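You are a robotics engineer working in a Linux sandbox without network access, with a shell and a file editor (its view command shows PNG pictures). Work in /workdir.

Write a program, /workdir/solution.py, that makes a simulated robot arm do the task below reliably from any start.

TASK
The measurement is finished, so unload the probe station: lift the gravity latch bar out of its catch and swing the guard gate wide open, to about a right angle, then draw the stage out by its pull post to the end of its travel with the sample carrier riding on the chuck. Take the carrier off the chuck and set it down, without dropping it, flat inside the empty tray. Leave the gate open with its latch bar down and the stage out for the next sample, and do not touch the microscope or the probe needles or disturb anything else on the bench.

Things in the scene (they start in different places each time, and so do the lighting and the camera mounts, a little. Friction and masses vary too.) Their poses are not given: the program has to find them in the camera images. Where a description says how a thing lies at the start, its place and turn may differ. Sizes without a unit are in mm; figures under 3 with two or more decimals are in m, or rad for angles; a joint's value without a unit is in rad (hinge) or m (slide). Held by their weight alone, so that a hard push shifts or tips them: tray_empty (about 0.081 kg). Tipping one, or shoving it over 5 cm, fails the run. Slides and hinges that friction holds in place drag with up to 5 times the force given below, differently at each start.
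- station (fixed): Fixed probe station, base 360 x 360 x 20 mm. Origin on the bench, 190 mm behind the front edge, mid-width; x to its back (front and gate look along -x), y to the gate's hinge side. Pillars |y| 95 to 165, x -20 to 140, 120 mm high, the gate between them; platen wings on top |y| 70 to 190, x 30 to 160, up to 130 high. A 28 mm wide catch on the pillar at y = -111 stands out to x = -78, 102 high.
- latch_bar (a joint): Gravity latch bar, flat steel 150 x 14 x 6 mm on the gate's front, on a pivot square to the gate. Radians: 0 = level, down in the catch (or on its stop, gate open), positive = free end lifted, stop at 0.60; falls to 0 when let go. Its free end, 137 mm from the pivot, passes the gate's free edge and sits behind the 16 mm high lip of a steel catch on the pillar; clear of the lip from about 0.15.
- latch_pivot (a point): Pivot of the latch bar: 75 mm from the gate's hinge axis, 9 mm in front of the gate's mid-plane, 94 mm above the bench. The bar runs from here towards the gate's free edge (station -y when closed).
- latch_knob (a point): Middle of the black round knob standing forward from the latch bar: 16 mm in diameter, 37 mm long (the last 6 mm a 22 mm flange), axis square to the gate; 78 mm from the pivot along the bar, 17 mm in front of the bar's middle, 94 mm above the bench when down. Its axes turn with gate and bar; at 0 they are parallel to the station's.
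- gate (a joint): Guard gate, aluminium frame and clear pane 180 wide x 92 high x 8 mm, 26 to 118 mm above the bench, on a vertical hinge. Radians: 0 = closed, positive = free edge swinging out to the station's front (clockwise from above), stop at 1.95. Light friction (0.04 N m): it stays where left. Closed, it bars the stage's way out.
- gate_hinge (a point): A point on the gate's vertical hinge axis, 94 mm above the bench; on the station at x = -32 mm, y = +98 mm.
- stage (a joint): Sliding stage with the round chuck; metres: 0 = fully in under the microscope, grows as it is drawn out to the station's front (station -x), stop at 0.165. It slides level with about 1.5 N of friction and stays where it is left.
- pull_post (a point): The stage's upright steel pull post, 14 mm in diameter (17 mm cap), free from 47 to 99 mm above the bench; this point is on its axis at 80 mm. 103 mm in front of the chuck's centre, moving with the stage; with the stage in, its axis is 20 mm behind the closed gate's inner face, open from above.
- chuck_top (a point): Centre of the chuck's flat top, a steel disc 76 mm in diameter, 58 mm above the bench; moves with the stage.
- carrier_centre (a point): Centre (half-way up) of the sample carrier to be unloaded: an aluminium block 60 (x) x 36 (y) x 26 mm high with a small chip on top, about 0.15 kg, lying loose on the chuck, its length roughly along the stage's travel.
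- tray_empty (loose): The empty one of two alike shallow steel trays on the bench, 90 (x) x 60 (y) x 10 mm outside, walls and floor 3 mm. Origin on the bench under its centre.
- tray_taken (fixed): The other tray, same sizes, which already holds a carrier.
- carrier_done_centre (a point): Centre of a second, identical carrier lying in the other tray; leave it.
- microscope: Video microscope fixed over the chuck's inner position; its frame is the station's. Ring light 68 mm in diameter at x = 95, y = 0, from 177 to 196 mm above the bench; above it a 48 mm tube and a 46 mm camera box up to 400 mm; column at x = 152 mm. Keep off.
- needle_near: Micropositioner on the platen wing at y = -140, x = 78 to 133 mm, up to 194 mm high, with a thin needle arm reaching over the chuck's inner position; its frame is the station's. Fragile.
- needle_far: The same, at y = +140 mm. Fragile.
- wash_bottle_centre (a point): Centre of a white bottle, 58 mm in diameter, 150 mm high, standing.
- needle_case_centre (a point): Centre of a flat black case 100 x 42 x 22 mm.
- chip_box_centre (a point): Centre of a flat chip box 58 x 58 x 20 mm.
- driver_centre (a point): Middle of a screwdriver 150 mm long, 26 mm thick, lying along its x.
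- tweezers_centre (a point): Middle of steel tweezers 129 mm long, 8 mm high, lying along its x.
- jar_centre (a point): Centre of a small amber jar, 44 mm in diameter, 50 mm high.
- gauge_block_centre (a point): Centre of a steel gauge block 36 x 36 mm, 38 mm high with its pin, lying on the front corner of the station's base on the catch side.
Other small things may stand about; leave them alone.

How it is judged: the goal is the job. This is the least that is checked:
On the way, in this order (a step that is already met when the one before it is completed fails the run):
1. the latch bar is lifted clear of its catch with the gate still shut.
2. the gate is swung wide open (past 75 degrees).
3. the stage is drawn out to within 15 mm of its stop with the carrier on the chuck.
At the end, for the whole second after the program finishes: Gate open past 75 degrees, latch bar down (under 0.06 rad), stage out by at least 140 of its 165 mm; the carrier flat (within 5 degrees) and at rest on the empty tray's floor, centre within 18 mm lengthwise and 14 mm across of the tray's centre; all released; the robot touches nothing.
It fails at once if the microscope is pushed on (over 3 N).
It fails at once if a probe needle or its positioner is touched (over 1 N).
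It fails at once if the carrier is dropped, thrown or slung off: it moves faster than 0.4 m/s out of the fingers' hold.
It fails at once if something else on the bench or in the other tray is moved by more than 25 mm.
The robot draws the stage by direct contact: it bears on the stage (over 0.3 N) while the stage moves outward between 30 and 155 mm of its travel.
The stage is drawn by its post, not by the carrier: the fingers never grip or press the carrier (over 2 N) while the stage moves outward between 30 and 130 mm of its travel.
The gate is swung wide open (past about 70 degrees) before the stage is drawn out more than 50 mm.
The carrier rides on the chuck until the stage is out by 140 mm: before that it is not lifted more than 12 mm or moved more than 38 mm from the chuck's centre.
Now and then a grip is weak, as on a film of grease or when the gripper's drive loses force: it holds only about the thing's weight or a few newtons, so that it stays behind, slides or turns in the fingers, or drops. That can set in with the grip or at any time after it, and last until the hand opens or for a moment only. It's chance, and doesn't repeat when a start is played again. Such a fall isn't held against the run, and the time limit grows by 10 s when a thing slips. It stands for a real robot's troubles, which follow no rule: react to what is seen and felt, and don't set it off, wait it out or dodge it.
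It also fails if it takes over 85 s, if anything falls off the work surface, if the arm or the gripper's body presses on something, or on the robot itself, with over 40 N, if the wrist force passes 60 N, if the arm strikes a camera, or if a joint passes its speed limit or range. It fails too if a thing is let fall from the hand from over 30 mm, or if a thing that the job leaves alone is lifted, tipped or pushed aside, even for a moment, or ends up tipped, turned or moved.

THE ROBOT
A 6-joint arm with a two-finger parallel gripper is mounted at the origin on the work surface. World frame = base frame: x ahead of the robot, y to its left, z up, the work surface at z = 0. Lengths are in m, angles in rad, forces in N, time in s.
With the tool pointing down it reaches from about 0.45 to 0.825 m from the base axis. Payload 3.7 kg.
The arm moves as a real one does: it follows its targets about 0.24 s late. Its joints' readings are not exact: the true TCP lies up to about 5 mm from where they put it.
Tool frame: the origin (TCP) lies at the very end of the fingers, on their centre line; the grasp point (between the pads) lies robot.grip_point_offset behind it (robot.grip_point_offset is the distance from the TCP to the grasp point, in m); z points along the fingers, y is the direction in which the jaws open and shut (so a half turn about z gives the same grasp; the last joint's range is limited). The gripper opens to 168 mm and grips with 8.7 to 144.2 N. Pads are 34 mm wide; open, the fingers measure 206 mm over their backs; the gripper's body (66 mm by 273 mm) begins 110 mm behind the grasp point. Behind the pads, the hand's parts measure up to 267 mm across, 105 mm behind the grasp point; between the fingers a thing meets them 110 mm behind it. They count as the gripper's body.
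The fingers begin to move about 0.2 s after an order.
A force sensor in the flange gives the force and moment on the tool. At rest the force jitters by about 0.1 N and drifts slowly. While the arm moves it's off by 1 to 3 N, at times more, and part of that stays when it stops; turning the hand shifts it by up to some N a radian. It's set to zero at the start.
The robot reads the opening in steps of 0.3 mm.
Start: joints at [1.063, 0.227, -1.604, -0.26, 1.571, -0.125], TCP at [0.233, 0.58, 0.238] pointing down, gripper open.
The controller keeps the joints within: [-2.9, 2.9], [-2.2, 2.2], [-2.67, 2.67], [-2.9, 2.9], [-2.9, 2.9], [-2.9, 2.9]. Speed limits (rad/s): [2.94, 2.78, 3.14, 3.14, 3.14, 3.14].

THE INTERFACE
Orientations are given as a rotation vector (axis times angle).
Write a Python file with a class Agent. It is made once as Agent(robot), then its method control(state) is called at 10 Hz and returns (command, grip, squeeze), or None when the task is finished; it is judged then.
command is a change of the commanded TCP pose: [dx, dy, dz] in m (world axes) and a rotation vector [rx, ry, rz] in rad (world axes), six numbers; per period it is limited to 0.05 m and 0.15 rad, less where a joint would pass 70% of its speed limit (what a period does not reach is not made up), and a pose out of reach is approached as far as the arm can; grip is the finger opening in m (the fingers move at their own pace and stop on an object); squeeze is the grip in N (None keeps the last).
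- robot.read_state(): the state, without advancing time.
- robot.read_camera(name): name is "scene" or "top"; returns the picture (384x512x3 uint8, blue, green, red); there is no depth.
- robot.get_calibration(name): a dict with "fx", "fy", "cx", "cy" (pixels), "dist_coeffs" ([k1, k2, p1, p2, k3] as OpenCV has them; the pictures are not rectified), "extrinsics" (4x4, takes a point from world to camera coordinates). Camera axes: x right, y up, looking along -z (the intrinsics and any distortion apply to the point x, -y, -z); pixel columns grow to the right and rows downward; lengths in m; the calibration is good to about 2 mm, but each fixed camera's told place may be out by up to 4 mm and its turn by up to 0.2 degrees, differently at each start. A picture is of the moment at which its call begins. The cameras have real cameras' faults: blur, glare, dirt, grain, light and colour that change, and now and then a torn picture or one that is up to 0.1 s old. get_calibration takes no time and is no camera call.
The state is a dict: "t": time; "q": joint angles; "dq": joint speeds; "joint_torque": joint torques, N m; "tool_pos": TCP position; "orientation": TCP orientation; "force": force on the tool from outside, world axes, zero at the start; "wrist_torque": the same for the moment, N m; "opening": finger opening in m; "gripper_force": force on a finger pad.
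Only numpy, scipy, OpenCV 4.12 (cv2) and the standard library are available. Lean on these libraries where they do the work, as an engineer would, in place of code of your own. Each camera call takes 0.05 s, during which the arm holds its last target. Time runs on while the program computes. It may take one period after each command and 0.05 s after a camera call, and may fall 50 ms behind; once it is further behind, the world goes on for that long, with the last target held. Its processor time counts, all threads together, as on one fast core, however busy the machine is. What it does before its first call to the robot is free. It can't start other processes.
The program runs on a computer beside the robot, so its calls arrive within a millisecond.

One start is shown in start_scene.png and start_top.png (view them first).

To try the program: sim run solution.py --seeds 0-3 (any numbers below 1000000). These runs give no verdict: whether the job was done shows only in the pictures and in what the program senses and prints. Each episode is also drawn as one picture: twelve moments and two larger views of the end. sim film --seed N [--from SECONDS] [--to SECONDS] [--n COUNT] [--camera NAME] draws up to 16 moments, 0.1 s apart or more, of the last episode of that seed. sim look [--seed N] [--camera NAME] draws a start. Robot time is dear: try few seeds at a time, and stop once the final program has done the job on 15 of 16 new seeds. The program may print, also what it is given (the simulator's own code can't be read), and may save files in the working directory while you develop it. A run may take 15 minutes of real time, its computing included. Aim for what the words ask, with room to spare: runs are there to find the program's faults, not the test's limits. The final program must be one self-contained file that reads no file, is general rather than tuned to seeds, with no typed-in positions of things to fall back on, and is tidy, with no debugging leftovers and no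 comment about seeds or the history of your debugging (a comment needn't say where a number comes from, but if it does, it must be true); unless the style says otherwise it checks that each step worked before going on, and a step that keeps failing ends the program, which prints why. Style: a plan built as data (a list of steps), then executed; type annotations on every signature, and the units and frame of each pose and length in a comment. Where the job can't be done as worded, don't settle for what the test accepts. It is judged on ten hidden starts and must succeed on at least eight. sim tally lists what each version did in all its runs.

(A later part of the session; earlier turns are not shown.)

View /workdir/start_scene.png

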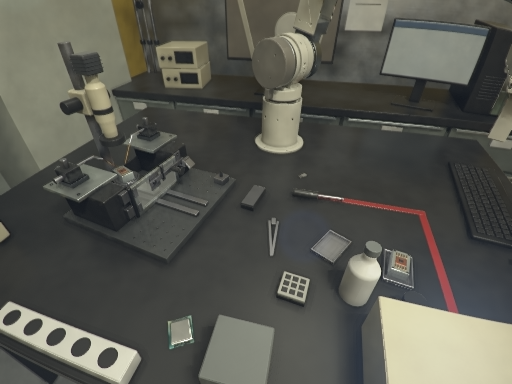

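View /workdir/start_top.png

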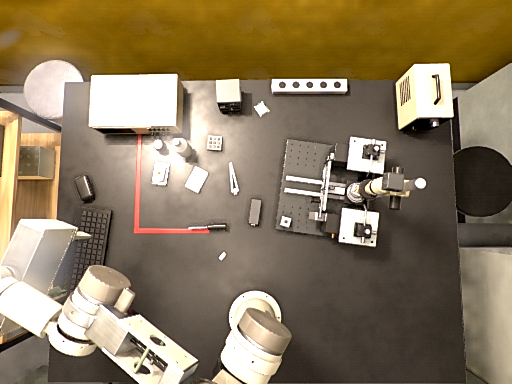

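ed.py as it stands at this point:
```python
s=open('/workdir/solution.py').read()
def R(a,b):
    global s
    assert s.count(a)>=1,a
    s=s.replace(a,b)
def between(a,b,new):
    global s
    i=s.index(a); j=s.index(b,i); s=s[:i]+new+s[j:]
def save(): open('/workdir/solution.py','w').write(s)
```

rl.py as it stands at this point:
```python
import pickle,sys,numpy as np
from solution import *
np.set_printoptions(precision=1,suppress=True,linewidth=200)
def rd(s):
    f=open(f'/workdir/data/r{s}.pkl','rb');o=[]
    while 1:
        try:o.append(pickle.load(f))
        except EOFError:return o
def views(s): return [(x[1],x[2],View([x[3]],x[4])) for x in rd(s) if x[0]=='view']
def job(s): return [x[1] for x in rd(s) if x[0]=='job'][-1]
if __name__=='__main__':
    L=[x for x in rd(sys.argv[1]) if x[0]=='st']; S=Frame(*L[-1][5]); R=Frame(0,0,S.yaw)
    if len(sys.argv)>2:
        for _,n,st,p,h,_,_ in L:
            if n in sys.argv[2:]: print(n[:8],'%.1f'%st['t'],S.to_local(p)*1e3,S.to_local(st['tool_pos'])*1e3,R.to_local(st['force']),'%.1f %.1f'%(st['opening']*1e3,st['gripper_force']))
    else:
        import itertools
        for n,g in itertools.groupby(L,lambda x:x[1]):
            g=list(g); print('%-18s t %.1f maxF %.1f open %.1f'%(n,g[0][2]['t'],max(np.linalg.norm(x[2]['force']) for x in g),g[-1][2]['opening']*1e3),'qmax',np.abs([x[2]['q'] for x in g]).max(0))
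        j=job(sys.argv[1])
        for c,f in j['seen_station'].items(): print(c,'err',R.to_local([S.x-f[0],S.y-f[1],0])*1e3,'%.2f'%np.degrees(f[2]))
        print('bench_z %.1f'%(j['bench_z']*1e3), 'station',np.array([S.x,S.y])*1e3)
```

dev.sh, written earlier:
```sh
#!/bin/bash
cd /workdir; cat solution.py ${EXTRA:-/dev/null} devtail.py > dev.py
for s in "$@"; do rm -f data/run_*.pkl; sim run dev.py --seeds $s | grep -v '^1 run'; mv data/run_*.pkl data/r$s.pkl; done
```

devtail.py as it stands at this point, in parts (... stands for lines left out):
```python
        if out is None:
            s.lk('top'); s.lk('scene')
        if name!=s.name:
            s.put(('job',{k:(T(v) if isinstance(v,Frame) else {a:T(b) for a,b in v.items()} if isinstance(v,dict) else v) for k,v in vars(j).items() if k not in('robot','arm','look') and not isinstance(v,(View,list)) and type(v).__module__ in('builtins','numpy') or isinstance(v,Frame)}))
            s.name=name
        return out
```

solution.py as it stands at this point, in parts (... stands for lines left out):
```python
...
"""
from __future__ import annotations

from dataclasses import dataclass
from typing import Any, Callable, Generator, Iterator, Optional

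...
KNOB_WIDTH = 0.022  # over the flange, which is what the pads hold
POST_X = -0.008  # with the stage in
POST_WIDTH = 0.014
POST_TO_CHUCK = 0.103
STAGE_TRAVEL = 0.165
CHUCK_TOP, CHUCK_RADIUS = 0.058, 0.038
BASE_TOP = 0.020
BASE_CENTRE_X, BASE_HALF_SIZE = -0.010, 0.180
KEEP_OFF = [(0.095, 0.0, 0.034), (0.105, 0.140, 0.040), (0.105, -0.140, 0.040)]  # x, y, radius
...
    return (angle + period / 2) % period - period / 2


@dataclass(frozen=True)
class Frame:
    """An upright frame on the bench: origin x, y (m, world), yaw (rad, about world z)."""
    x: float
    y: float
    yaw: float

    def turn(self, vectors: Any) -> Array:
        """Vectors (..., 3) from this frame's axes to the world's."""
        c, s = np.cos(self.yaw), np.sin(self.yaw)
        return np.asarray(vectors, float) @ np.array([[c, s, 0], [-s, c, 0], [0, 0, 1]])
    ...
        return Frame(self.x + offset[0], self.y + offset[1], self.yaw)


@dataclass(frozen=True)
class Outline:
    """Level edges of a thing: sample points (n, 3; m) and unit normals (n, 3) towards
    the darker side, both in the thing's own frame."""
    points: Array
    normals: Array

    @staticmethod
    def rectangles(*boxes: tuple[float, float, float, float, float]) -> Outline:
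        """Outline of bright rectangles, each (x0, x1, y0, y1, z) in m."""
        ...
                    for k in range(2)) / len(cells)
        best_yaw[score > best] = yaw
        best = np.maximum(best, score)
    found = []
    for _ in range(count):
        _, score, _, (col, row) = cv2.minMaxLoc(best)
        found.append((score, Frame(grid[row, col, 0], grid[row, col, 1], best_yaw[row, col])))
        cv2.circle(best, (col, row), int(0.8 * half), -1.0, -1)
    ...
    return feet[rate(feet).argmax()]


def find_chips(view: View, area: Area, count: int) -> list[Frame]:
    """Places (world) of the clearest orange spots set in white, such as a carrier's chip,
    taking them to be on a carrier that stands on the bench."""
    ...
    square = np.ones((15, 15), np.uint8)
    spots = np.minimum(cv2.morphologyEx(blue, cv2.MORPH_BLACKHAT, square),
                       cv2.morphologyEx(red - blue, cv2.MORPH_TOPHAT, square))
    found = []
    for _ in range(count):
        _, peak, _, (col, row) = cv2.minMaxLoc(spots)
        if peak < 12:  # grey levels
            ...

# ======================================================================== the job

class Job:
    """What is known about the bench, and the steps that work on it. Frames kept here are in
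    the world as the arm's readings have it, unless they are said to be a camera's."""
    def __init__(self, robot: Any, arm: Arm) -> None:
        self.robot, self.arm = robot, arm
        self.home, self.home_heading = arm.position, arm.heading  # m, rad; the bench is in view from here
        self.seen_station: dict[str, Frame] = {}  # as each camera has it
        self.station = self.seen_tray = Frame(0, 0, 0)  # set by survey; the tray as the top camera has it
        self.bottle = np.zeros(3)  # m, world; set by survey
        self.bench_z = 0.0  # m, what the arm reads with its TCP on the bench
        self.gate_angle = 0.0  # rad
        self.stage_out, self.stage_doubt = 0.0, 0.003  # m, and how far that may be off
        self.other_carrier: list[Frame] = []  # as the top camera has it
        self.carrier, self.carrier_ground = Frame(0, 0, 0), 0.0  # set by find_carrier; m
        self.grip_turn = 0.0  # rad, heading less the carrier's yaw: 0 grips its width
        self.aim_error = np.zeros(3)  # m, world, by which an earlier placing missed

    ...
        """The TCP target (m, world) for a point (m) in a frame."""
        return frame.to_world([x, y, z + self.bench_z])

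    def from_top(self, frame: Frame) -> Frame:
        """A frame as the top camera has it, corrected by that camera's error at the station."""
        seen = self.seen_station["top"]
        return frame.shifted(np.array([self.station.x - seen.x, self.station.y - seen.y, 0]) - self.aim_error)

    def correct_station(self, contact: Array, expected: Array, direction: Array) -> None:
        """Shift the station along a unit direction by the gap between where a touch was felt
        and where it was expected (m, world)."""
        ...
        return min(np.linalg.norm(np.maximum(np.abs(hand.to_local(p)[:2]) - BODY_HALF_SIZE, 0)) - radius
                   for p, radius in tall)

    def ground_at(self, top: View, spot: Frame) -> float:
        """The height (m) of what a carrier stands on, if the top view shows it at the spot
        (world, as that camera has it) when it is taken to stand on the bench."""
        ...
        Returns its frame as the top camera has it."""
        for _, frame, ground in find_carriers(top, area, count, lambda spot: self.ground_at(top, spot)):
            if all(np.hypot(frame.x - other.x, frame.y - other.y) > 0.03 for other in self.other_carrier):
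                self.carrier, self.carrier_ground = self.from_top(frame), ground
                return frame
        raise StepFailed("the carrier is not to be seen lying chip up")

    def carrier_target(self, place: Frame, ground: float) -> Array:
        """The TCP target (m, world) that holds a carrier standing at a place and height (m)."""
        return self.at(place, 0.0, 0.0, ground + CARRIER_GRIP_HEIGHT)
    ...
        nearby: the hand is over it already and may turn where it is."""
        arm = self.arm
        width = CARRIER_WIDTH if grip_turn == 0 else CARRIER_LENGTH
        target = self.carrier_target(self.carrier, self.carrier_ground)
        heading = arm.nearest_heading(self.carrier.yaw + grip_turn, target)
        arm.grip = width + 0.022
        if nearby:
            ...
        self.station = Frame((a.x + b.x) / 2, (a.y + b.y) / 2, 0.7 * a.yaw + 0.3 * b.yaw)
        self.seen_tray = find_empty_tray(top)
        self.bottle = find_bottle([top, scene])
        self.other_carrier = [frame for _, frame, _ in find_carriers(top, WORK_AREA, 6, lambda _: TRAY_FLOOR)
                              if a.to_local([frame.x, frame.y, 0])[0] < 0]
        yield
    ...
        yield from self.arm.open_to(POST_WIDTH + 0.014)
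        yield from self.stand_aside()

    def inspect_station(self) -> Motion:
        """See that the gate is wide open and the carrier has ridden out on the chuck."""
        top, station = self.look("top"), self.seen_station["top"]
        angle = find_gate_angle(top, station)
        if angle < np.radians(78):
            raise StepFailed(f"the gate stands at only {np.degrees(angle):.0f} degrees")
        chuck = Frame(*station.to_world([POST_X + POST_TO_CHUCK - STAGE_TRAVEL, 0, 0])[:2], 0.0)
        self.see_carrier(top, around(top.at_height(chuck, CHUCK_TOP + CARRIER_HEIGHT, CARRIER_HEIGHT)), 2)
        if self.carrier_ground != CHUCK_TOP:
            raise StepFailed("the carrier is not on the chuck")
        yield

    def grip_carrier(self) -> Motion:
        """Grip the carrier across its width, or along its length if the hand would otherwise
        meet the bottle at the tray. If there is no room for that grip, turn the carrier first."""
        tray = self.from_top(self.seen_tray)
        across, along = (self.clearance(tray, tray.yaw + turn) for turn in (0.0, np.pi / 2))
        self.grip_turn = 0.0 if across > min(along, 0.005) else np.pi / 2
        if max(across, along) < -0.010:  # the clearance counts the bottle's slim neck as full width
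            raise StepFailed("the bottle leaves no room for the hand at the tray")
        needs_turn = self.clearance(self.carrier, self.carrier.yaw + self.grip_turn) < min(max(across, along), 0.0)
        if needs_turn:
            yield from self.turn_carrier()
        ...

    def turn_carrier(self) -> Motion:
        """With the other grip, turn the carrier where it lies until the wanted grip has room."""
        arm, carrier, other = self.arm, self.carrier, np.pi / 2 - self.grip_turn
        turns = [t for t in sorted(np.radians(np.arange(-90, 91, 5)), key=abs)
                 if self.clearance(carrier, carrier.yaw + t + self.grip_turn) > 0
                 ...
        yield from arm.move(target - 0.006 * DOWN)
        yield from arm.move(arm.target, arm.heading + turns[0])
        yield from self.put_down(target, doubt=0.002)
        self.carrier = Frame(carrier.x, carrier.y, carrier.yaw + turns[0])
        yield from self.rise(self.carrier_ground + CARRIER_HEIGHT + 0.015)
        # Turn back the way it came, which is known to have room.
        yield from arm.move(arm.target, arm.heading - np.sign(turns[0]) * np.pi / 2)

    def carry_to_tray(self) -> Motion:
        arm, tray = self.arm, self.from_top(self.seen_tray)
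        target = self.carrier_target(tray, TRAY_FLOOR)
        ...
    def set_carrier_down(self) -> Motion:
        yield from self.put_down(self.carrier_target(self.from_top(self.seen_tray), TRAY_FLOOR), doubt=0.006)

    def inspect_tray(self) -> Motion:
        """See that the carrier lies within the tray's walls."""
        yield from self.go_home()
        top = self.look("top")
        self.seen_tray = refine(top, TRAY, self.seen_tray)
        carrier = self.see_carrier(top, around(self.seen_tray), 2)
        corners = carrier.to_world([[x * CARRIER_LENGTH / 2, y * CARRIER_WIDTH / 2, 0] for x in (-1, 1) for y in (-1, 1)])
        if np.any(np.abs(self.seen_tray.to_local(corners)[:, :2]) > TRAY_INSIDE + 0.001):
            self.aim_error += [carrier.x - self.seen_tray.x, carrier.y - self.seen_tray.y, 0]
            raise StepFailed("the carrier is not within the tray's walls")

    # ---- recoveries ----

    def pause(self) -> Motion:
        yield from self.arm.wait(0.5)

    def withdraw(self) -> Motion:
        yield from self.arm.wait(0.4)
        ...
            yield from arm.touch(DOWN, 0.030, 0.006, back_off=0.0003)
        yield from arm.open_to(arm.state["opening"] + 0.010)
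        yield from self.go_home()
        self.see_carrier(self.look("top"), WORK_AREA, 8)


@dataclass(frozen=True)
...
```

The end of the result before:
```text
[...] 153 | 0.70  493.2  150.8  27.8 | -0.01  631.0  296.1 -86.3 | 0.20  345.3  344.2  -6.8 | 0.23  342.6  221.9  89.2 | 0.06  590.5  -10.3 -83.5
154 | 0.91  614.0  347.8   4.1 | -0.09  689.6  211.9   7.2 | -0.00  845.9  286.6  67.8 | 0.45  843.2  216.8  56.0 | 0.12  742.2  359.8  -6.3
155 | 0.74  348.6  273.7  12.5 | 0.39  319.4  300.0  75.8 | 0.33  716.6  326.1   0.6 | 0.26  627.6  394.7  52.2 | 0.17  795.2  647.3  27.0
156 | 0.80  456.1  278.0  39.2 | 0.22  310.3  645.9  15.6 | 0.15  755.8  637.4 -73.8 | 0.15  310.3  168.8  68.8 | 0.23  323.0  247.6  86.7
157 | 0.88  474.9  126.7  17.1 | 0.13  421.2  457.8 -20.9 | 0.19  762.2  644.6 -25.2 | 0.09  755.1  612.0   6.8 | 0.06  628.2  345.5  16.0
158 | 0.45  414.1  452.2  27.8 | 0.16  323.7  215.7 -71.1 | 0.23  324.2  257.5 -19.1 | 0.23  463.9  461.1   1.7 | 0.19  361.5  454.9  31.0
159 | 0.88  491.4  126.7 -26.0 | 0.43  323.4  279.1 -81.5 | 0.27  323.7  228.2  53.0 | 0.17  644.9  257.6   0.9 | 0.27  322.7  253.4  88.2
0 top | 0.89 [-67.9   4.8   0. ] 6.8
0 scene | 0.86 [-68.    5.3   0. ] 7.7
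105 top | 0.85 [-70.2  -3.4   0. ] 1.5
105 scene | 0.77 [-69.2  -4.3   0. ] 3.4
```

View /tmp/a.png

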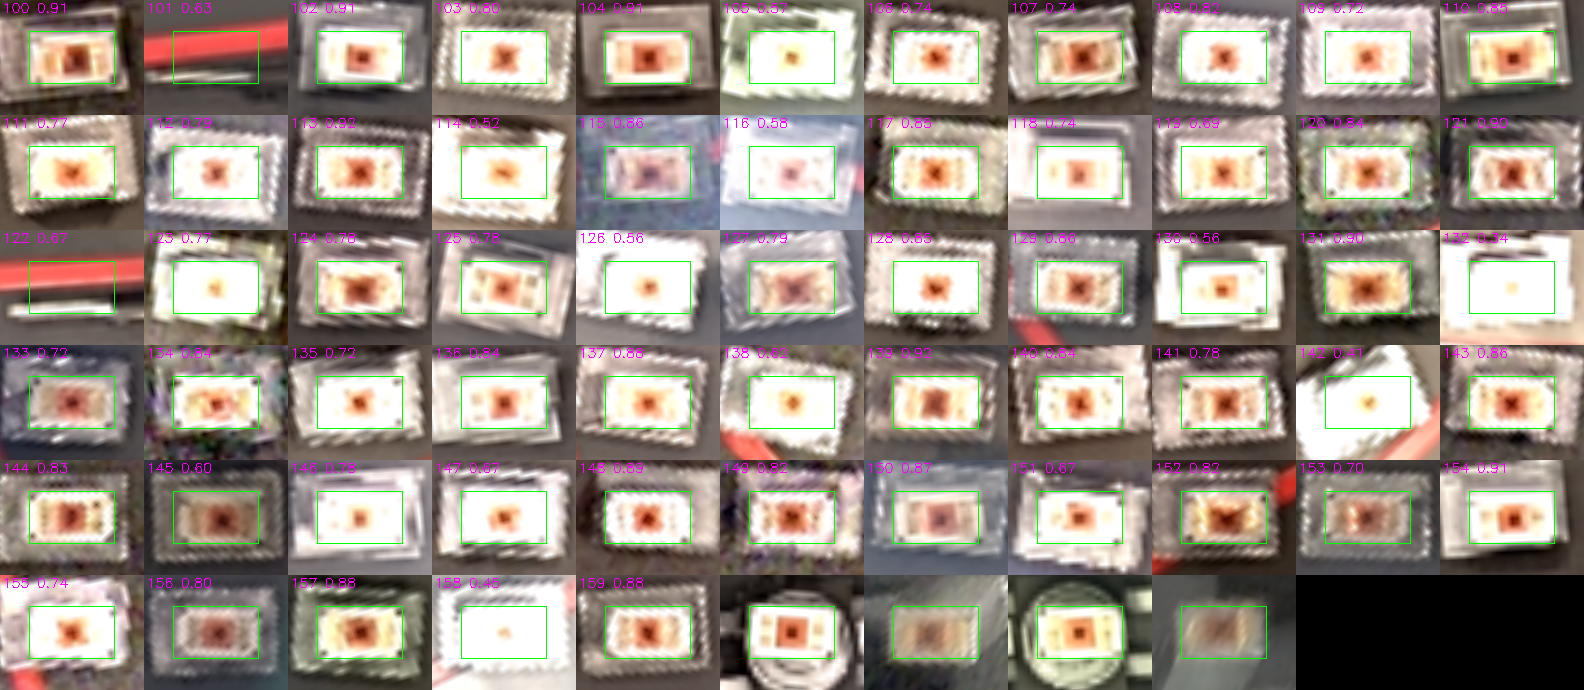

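```bash
cd /workdir; python3 - <<'E'
from ed import *
between("def find_chips(","    found = []\n    for _ in range(count):\n        _, peak",'''def chip_map(view: View, grid: Array) -> Array:
    """How much (grey levels) each point of a 2 mm grid (m, world) looks like a carrier's chip:
    an orange spot set in white."""
    blue, _, red = cv2.split(cv2.GaussianBlur(view.sample(view.image, grid), (0, 0), 1.5))
    square = np.ones((15, 15), np.uint8)
    return np.minimum(cv2.morphologyEx(blue, cv2.MORPH_BLACKHAT, square),
                      cv2.morphologyEx(red - blue, cv2.MORPH_TOPHAT, square))


def find_chips(view: View, before: View, area: Area, count: int) -> list[Frame]:
    """Places (world) of the clearest chips that the same camera did not show before, taking
    them to be on a carrier that stands on the bench."""
    grid = plane(*area, CHIP_HEIGHT, 0.002)
    spots = chip_map(view, grid)
    spots[cv2.dilate(chip_map(before, grid), np.ones((5, 5), np.uint8)) > 0.6 * spots] = 0
''')
between("    def ground_at(","    def carrier_target",'''    def ground_under(self, camera: str, chip: Frame) -> float:
        """The height (m) of what the carrier under a chip from find_chips stands on."""
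        def seen_in(frame: Frame, ground: float) -> Array:
            place = self.first_view[camera].at_height(chip, CHIP_HEIGHT, ground + CHIP_HEIGHT)
            return frame.to_local([place.x, place.y, 0])[:2]

        station = self.seen_station[camera]
        if np.linalg.norm(seen_in(station, CHUCK_TOP) - [CHUCK_OUT_X, 0]) < CHUCK_RADIUS:
            return CHUCK_TOP
        if np.all(np.abs(seen_in(station, BASE_TOP) - [BASE_CENTRE_X, 0]) < BASE_HALF_SIZE):
            return BASE_TOP
        return TRAY_FLOOR if np.all(np.abs(seen_in(self.seen_tray, TRAY_FLOOR)) < TRAY_INSIDE) else 0.0

    def sight_carrier(self, camera: str, view: View, area: Area, count: int) -> Sighting:
        """The most carrier-like thing under the few clearest new chips in an area."""
        best = Sighting(-1.0, Frame(0, 0, 0), 0.0)
        for chip in find_chips(view, self.first_view[camera], area, count):
            ground = self.ground_under(camera, chip)
            score, frame = fit_carrier(view, chip, ground)
            if score > best.score:
                best = Sighting(score, self.for_arm(camera, frame), ground)
        return best

''')
between("    def from_top(","    def correct_station",'''    def for_arm(self, camera: str, frame: Frame) -> Frame:
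        """A frame as a camera has it, corrected by that camera's error at the station."""
        seen = self.seen_station[camera]
        return frame.shifted(np.array([self.station.x - seen.x, self.station.y - seen.y, 0]) - self.aim_error)

    @property
    def tray(self) -> Frame:
        return self.for_arm("top", self.seen_tray)

''')
R("self.from_top(self.seen_tray)","self.tray")
R("POST_TO_CHUCK = 0.103\nSTAGE_TRAVEL = 0.165\n","STAGE_TRAVEL = 0.165\nCHUCK_OUT_X = -0.070  # the chuck's centre with the stage out\n")
R("class Job:",'''@dataclass(frozen=True)
class Sighting:
    """The carrier as seen: how sure (-1..1), its frame (world), the height it stands at (m)."""
    score: float
    frame: Frame
    ground: float


class Job:''')
R('''        self.other_carrier: list[Frame] = []  # as the top camera has it
        self.carrier, self.carrier_ground = Frame(0, 0, 0), 0.0  # set by find_carrier; m
''','''        self.carrier = Sighting(-1.0, Frame(0, 0, 0), 0.0)  # set by inspect_station
''')
R("        self.seen_station: dict","        self.first_view: dict[str, View] = {}  # of each camera\n        self.seen_station: dict")
between("        self.other_carrier = [","        yield\n",'''        self.first_view = {"top": top, "scene": scene}
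''')
between("    def inspect_station","    def grip_carrier",'''    def inspect_station(self) -> Motion:
        """See that the gate is wide open and the carrier has ridden out on the chuck."""
        views = {camera: self.look(camera) for camera in self.first_view}
        angle = find_gate_angle(views["top"], self.seen_station["top"])
        if angle < np.radians(78):
            raise StepFailed(f"the gate stands at only {np.degrees(angle):.0f} degrees")
        sightings = []
        for camera, view in views.items():
            x, y, _ = self.seen_station[camera].to_world([CHUCK_OUT_X, 0, 0])
            chip = view.at_height(Frame(x, y, 0), CHUCK_TOP + CHIP_HEIGHT, CHIP_HEIGHT)
            sightings.append(self.sight_carrier(camera, view, around(chip), 1))
        self.carrier = max(sightings, key=lambda s: (s.ground == CHUCK_TOP, s.score))
        if self.carrier.score < 0.35 or self.carrier.ground != CHUCK_TOP:
            raise StepFailed("the carrier is not to be seen on the chuck")
        yield

''')
between("    def inspect_tray","    # ---- recoveries",'''    def inspect_tray(self) -> Motion:
        """See that the carrier lies within the tray's walls."""
        yield from self.go_home()
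        top = self.look("top")
        self.seen_tray = refine(top, TRAY, self.seen_tray)
        seen = self.sight_carrier("top", top, around(self.seen_tray), 1)
        if seen.score < 0.1:
            raise StepFailed("the carrier is not to be seen at the tray")
        miss = self.tray.to_local([seen.frame.x, seen.frame.y, 0])
        print(f"The carrier lies {1e3 * miss[0]:.1f} mm along and {1e3 * miss[1]:.1f} mm across from the tray's centre.")
        if np.any(np.abs(miss[:2]) > TRAY_INSIDE - [CARRIER_LENGTH / 2, CARRIER_WIDTH / 2] - 0.001):
            if np.linalg.norm(miss) < 0.016:  # near enough to be an error of aim
                self.aim_error += self.tray.turn(miss)
            raise StepFailed("the carrier is not within the tray's walls")

''')
R('''        self.see_carrier(self.look("top"), WORK_AREA, 8)
''','''        self.carrier = self.sight_carrier("top", self.look("top"), WORK_AREA, 3)
        if self.carrier.score < 0.5:
            raise StepFailed("the carrier is nowhere to be seen lying chip up")
''')
R("self.carrier_ground","self.carrier.ground")
R("carrier_target(self.carrier, ","carrier_target(self.carrier.frame, ")
R("self.carrier.yaw + grip_turn","self.carrier.frame.yaw + grip_turn")
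R("        needs_turn = self.clearance(self.carrier, self.carrier.yaw + self.grip_turn)","        carrier = self.carrier.frame\n        needs_turn = self.clearance(carrier, carrier.yaw + self.grip_turn)")
R("self.arm, self.carrier, np.pi","self.arm, self.carrier.frame, np.pi")
R("self.carrier = Frame(carrier.x, carrier.y, carrier.yaw + turns[0])","self.carrier = replace(self.carrier, frame=replace(carrier, yaw=carrier.yaw + turns[0]))")
R("import dataclass","import dataclass, replace")
save()
t=open('devtail.py').read()
t=t.replace("{a:T(b) for a,b in v.items()}","{a:T(b) for a,b in v.items() if isinstance(b,Frame)}").replace("            s.name=name","            s.name=name\n            if name=='grip_carrier': c=j.carrier; print('carrier',round(c.score,2),np.round(j.station.to_local([c.frame.x,c.frame.y,c.ground])*1e3,1),round(np.degrees(wrap(c.frame.yaw-j.station.yaw,np.pi)),1),'clear',[round(1e3*j.clearance(j.tray,j.tray.yaw+t)) for t in(0,np.pi/2)])")
open('devtail.py','w').write(t)
E
./dev.sh 1 3; python3 rl.py 1; python3 rl.py 3
```

```text
seed 1: ran (53.26 s, 0.51 s of it while the program computed)
  peaks (forces smoothed over 0.04 s; joint_speed as a share of its limit): {'wrist_N': 17.27, 'joint_speed': 0.45}
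  printed:
    carrier 0.81 [-68.   -5.3  58. ] -2.2 clear [109, 8]
    The carrier lies -2.1 mm along and -3.2 mm across from the tray's centre.
    Done: gate open, stage out, carrier in the tray.
seed 1 drawn, picture: /workdir/pics/film_18_1.png
seed 3: ran (59.48 s, 0.63 s of it while the program computed)
  peaks (forces smoothed over 0.04 s; joint_speed as a share of its limit): {'wrist_N': 16.84, 'joint_speed': 0.42}
  printed:
    carrier 0.87 [-73.   -0.9  58. ] -17.3 clear [-29, 37]
    The carrier lies -3.1 mm along and -1.1 mm across from the tray's centre.
    Done: gate open, stage out, carrier in the tray.
seed 3 drawn, picture: /workdir/pics/film_19_3.png
survey             t 0.0 maxF 0.0 open 168.1 qmax [1.1 0.2 1.6 0.3 1.6 0.1]
feel_gate_top      t 1.1 maxF 18.9 open 0.6 qmax [1.1 0.4 2.3 0.7 1.6 2.3]
feel_knob_side     t 7.7 maxF 9.3 open 0.6 qmax [0.4 0.2 2.2 0.8 1.6 2.3]
feel_latch_bar     t 11.8 maxF 9.9 open 34.0 qmax [0.4 0.2 2.3 0.9 1.6 2.3]
grip_knob          t 17.0 maxF 7.4 open 21.3 qmax [0.4 0.2 2.3 0.9 1.6 2.3]
lift_latch         t 17.8 maxF 14.0 open 21.3 qmax [0.4 0.2 2.3 0.9 1.6 2.3]
swing_gate         t 19.4 maxF 11.7 open 21.0 qmax [0.4 0.5 2.2 0.8 1.6 2.3]
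release_knob       t 24.0 maxF 6.5 open 35.9 qmax [0.1 0.5 1.8 0.7 1.6 0.3]
grip_post          t 25.0 maxF 8.6 open 13.7 qmax [0.4 0.4 2.1 0.8 1.6 1. ]
draw_stage         t 29.3 maxF 9.6 open 13.7 qmax [0.4 0.4 2.3 0.9 1.6 1.1]
release_post       t 34.4 maxF 9.4 open 28.0 qmax [0.2 0.2 2.3 0.9 1.6 1.5]
inspect_station    t 37.1 maxF 7.2 open 28.0 qmax [0.2 0.1 2.  0.5 1.6 1.5]
grip_carrier       t 37.7 maxF 9.0 open 35.9 qmax [0.4 0.3 2.1 0.8 1.6 1.5]
carry_to_tray      t 41.2 maxF 8.1 open 35.9 qmax [0.4 0.3 2.2 0.8 1.6 1. ]
set_carrier_down   t 45.1 maxF 9.7 open 43.5 qmax [0.3 0.4 2.3 1.1 1.6 0.3]
inspect_tray       t 48.4 maxF 5.5 open 45.9 qmax [1.  0.4 2.3 1.1 1.6 1.1]
end                t 51.2 maxF 5.2 open 45.9 qmax [1.1 0.2 1.6 0.3 1.6 1.1]
top err [9.8 2.6 0. ] -71.52
scene err [  5.5 -10.3   0. ] -71.65
bench_z 3.5 station [ 560.9 -181.2]
survey             t 0.0 maxF 0.0 open 168.1 qmax [1.1 0.2 1.6 0.3 1.6 0.1]
feel_gate_top      t 1.2 maxF 17.9 open 0.6 qmax [1.1 0.4 2.3 0.7 1.6 2.3]
feel_knob_side     t 8.0 maxF 4.6 open 0.6 qmax [0.6 0.3 2.1 0.8 1.6 2.3]
feel_latch_bar     t 11.6 maxF 13.3 open 34.0 qmax [0.6 0.2 2.2 0.8 1.6 2.3]
grip_knob          t 16.1 maxF 4.8 open 21.3 qmax [0.6 0.2 2.2 0.8 1.6 2.3]
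lift_latch         t 16.9 maxF 12.8 open 21.3 qmax [0.6 0.2 2.2 0.8 1.6 2.3]
swing_gate         t 18.5 maxF 10.4 open 21.0 qmax [0.6 0.5 2.2 0.8 1.6 2.3]
release_knob       t 23.1 maxF 4.1 open 35.9 qmax [0.3 0.5 1.7 0.7 1.6 0.3]
grip_post          t 24.1 maxF 9.1 open 13.7 qmax [0.6 0.5 2.  0.8 1.6 1. ]
draw_stage         t 28.4 maxF 15.1 open 13.7 qmax [0.6 0.4 2.2 0.8 1.6 1.1]
release_post       t 33.6 maxF 11.7 open 28.0 qmax [0.4 0.2 2.2 0.8 1.6 1.5]
inspect_station    t 36.3 maxF 2.5 open 28.0 qmax [0.1 0.1 2.  0.5 1.6 1.5]
grip_carrier       t 36.9 maxF 5.0 open 60.2 qmax [0.5 0.3 2.1 0.8 1.6 1.6]
carry_to_tray      t 47.2 maxF 4.9 open 60.2 qmax [0.5 0.4 2.1 0.8 1.6 1.3]
set_carrier_down   t 51.3 maxF 8.2 open 67.8 qmax [0.3 0.6 1.9 0.9 1.6 1.3]
inspect_tray       t 54.5 maxF 3.9 open 69.9 qmax [1.  0.6 1.9 0.9 1.6 2.1]
end                t 57.4 maxF 1.9 open 69.9 qmax [1.1 0.2 1.6 0.3 1.6 2.1]
top err [-1.   1.6  0. ] -83.22
scene err [ 4.3 -1.1  0. ] -83.25
bench_z 3.5 station [ 536. -286.]
```

View /workdir/pics/film_19_3.png

```bash
cd /workdir; python3 rl.py 3 set_carrier_down | tail -22; python3 rl.py 1 set_carrier_down | tail -14;  python3 rl.py 3 grip_carrier | sed -n '30,100p' | awk 'NR%2'; sim film --seed 3 --from 39 --to 56 --n 12
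```

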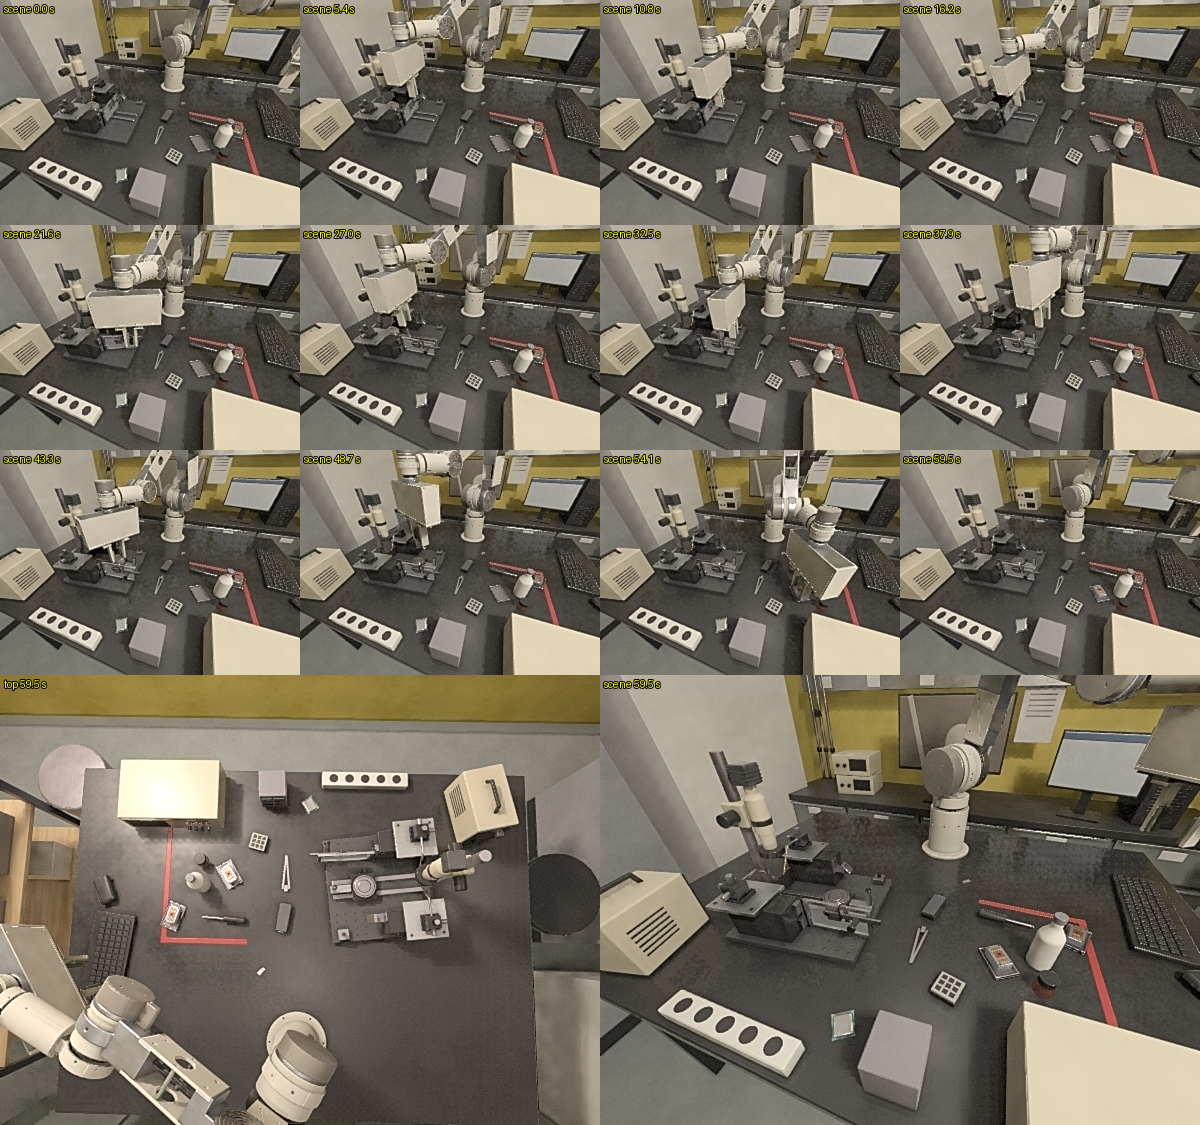

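```text
set_carr 52.3 [-527.1   92.8   25.7] [-527.4   93.3   27.6] [ 1.7 -0.8 -1.8] 60.2 14.9
set_carr 52.4 [-527.1   92.8   25.3] [-527.4   93.3   27.4] [ 1.6 -1.  -1.6] 60.2 14.9
set_carr 52.5 [-527.1   92.8   24.9] [-527.4   93.3   27. ] [ 1.6 -0.5 -1.5] 60.2 14.9
set_carr 52.6 [-527.1   92.8   24.5] [-527.4   93.1   26.4] [ 1.9 -1.2 -1.5] 60.2 14.9
set_carr 52.7 [-527.1   92.8   24.1] [-527.4   93.1   25.9] [ 1.9 -1.2 -1.4] 60.2 14.9
set_carr 52.8 [-527.1   92.8   23.7] [-527.4   93.1   25.5] [ 2.2 -1.  -1.7] 60.2 14.9
set_carr 52.9 [-527.1   92.8   23.3] [-527.4   93.1   25.1] [ 2.2 -0.9 -1.7] 60.2 14.9
set_carr 53.0 [-527.1   92.8   22.9] [-527.4   93.1   24.7] [ 2.  -1.  -1.8] 60.2 14.9
set_carr 53.1 [-527.1   92.8   22.5] [-527.4   93.1   24.3] [ 2.2 -1.2 -1.7] 60.2 14.9
set_carr 53.2 [-527.1   92.8   22.1] [-527.4   93.1   23.9] [ 2.1 -0.9 -1.7] 60.2 14.9
set_carr 53.3 [-527.1   92.8   21.7] [-527.4   93.1   23.5] [ 1.7 -0.9 -1.2] 60.2 14.9
set_carr 53.4 [-527.1   92.8   21.3] [-527.4   93.1   23.1] [ 1.8 -0.9 -1.6] 60.2 14.9
set_carr 53.5 [-527.1   92.8   20.9] [-527.4   93.1   22.7] [ 1.9 -0.8 -2.2] 60.2 14.9
set_carr 53.6 [-527.1   92.8   20.5] [-527.4   93.1   22.3] [ 2.1 -0.9 -1.9] 60.2 14.9
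set_carr 53.7 [-527.1   92.8   20.1] [-527.4   93.1   21.9] [ 2.2 -1.  -1.6] 60.2 14.9
set_carr 53.8 [-527.1   92.8   19.7] [-527.4   93.1   21.5] [ 2.3 -1.2 -1.3] 60.2 14.9
set_carr 53.9 [-527.1   92.8   21.7] [-527.5   93.4   21.4] [ 2.3 -2.   2.9] 60.2 14.9
set_carr 54.0 [-527.1   92.8   21.7] [-527.5   93.6   21.4] [ 2.4 -2.8  7.3] 60.2 14.9
set_carr 54.1 [-527.1   92.8   21.7] [-527.5   93.6   21.4] [ 2.3 -2.6  6.9] 60.2 14.9
set_carr 54.2 [-527.1   92.8   21.7] [-527.5   93.4   21.4] [ 2.  -0.4  2.5] 60.2 14.9
set_carr 54.3 [-527.1   92.8   21.7] [-527.4   93.    21.5] [ 1.7 -0.4  0.5] 60.2 14.9
set_carr 54.4 [-527.1   92.8   21.7] [-527.4   92.9   21.6] [ 2.  -0.7 -0. ] 67.8 0.0
set_carr 47.0 [-399.    37.6   22.1] [-399.3   37.9   23.9] [-1.3 -4.  -1.1] 35.9 15.0
set_carr 47.1 [-399.    37.6   21.7] [-399.3   37.9   23.5] [-1.3 -3.6 -1.4] 35.9 15.0
set_carr 47.2 [-399.    37.6   21.3] [-399.3   37.9   23.1] [-1.4 -4.  -1.4] 35.9 15.0
set_carr 47.3 [-399.    37.6   20.9] [-399.3   37.9   22.7] [-1.2 -3.9 -1.9] 35.9 15.0
set_carr 47.4 [-399.    37.6   20.5] [-399.3   37.9   22.3] [-1.  -4.1 -1.4] 35.9 15.0
set_carr 47.5 [-399.    37.6   20.1] [-399.3   37.9   21.9] [-1.1 -3.9 -1.2] 35.9 15.0
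set_carr 47.6 [-399.    37.6   19.7] [-399.3   37.9   21.5] [-0.8 -4.  -1.5] 35.9 15.0
set_carr 47.7 [-399.    37.6   19.3] [-399.3   37.9   21.1] [-0.9 -3.7 -1.3] 35.9 15.0
set_carr 47.8 [-399.    37.6   21.1] [-399.3   38.1   20.8] [-1.4 -4.5  3.1] 35.9 15.0
set_carr 47.9 [-399.    37.6   21.1] [-399.3   38.4   20.8] [-1.6 -5.3  7.9] 35.9 15.0
set_carr 48.0 [-399.    37.6   21.1] [-399.3   38.4   20.8] [-1.2 -4.1  4.9] 35.9 15.0
set_carr 48.1 [-399.    37.6   21.1] [-399.3   38.    20.8] [-1.1 -3.   1.3] 35.9 15.0
set_carr 48.2 [-399.    37.6   21.1] [-399.4   37.7   20.9] [-1.1 -3.  -1.5] 35.9 15.0
set_carr 48.3 [-399.    37.6   21.1] [-399.4   37.8   21.3] [-1.6 -3.7  0.6] 43.5 0.0
grip_car 39.8 [-73.   -0.9  75.5] [-73.9  -0.3 100.1] [ 2.  -1.9 -1.1] 58.1 0.0
grip_car 40.0 [-73.   -0.9  75.5] [-74.2  -1.   81.7] [ 1.7 -1.7 -0.6] 58.1 0.0
grip_car 40.2 [-73.   -0.9  75.5] [-73.5  -0.4  77.6] [ 1.4 -1.8 -0.5] 58.1 0.0
grip_car 40.4 [-73.   -0.9  75.5] [-73.2  -0.2  77.1] [ 1.9 -1.7 -0.6] 58.1 0.0
grip_car 40.6 [-73.   -0.9  75.5] [-73.3  -0.5  76.4] [ 1.9 -1.9 -0.1] 58.1 0.0
grip_car 40.8 [-73.   -0.9  75.5] [-73.3  -0.5  76.2] [ 1.6 -2.   0.8] 36.5 14.6
grip_car 41.0 [-73.   -0.9  81.5] [-73.3  -0.5  76.2] [ 1.3 -2.4  1.7] 36.5 14.6
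grip_car 41.2 [-73.   -0.9  81.5] [-74.3  -1.8  77. ] [ 1.6 -1.7 -2.7] 36.5 14.6
grip_car 41.4 [-73.   -0.9  81.5] [-73.5  -0.7  81.4] [ 2.6 -1.9 -2.5] 36.5 14.6
grip_car 41.6 [-73.   -0.9  77.5] [-73.6  -0.9  81.5] [ 1.4 -2.5 -1.9] 36.5 14.6
grip_car 41.8 [-73.   -0.9  77.5] [-73.2  -0.3  81.2] [ 2.  -2.1 -1.4] 36.5 14.6
grip_car 42.0 [-73.   -0.9  77.1] [-73.3  -0.5  78.6] [ 1.2 -1.8 -2.2] 36.5 14.6
grip_car 42.2 [-73.   -0.9  76.3] [-73.3  -0.5  78.2] [ 1.9 -1.8 -2.3] 36.5 14.6
grip_car 42.4 [-73.   -0.9  75.5] [-73.4  -0.5  77.4] [ 1.3 -1.8 -2.1] 36.5 14.6
grip_car 42.6 [-73.   -0.9  74.7] [-73.4  -0.6  76.5] [ 1.1 -1.8 -1.8] 36.5 14.6
grip_car 42.8 [-73.   -0.9  76.5] [-73.2  -0.3  76.1] [ 0.6 -2.6  3.6] 36.5 14.6
grip_car 43.0 [-73.   -0.9  76.5] [-73.3  -0.5  76.2] [ 2.  -1.3  2.3] 36.5 14.6
grip_car 43.2 [-73.   -0.9  76.5] [-73.7  -0.9  76.3] [ 1.3 -1.6 -0.1] 43.8 0.0
grip_car 43.4 [-73.   -0.9  89.5] [-73.7  -1.   76.5] [ 1.5 -1.7 -0.5] 45.9 0.0
grip_car 43.6 [-73.   -0.9 102.5] [-74.   -1.4  81.1] [ 2.1 -1.7 -1.8] 45.9 0.0
grip_car 43.8 [-73.   -0.9 102.5] [-72.9   0.1  96.9] [ 1.7 -2.1 -0.3] 45.9 0.0
grip_car 44.0 [-73.   -0.9 102.5] [-73.1  -0.2 102.4] [ 1.7 -1.9 -0.5] 45.9 0.0
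grip_car 44.2 [-73.   -0.9 102.5] [-73.6  -0.9 102.1] [ 1.7 -2.  -0.7] 45.9 0.0
grip_car 44.4 [-73.   -0.9 102.5] [-73.6  -0.8 102.4] [ 2.1 -1.1 -0.3] 45.9 0.0
grip_car 44.6 [-73.   -0.9 102.5] [-73.6  -0.8 102.5] [ 2.  -0.5 -0.7] 45.9 0.0
grip_car 44.8 [-73.   -0.9 102.5] [-73.6  -0.8 102.5] [ 2.6 -1.  -0.9] 45.9 0.0
grip_car 45.0 [-73.   -0.9 102.5] [-73.5  -0.8 102.6] [ 1.2 -0.5 -0.7] 45.9 0.0
grip_car 45.2 [-73.   -0.9 102.5] [-73.4  -0.9 102.6] [ 2.4 -0.  -0.9] 45.9 0.0
grip_car 45.4 [-73.   -0.9 102.5] [-73.3  -0.8 102.7] [ 1.6 -0.6 -1.2] 45.9 0.0
grip_car 45.6 [-73.   -0.9 102.5] [-73.2  -0.8 102.7] [ 1.8 -0.7 -0.5] 45.9 0.0
grip_car 45.8 [-73.   -0.9 102.5] [-73.   -0.6 103.1] [ 1.6 -0.2 -0.6] 55.6 0.0
grip_car 46.0 [-73.   -0.9  98.3] [-73.3  -0.6 103. ] [ 2.2 -0.3 -0.9] 80.6 0.0
grip_car 46.2 [-73.   -0.9  79.7] [-72.9  -0.1 102.9] [ 2.  -0.2  0.6] 82.1 0.0
grip_car 46.4 [-73.   -0.9  75.5] [-73.   -0.2  91.1] [ 2.5 -0.6  0. ] 82.1 0.0
grip_car 46.6 [-73.   -0.9  75.5] [-74.1  -1.5  77.5] [ 2.3 -0.8 -0.9] 82.1 0.0
grip_car 46.8 [-73.   -0.9  75.5] [-73.3  -0.4  77. ] [ 1.9 -0.1 -0.2] 82.1 0.0
picture: /workdir/pics/part_0_3.png
```

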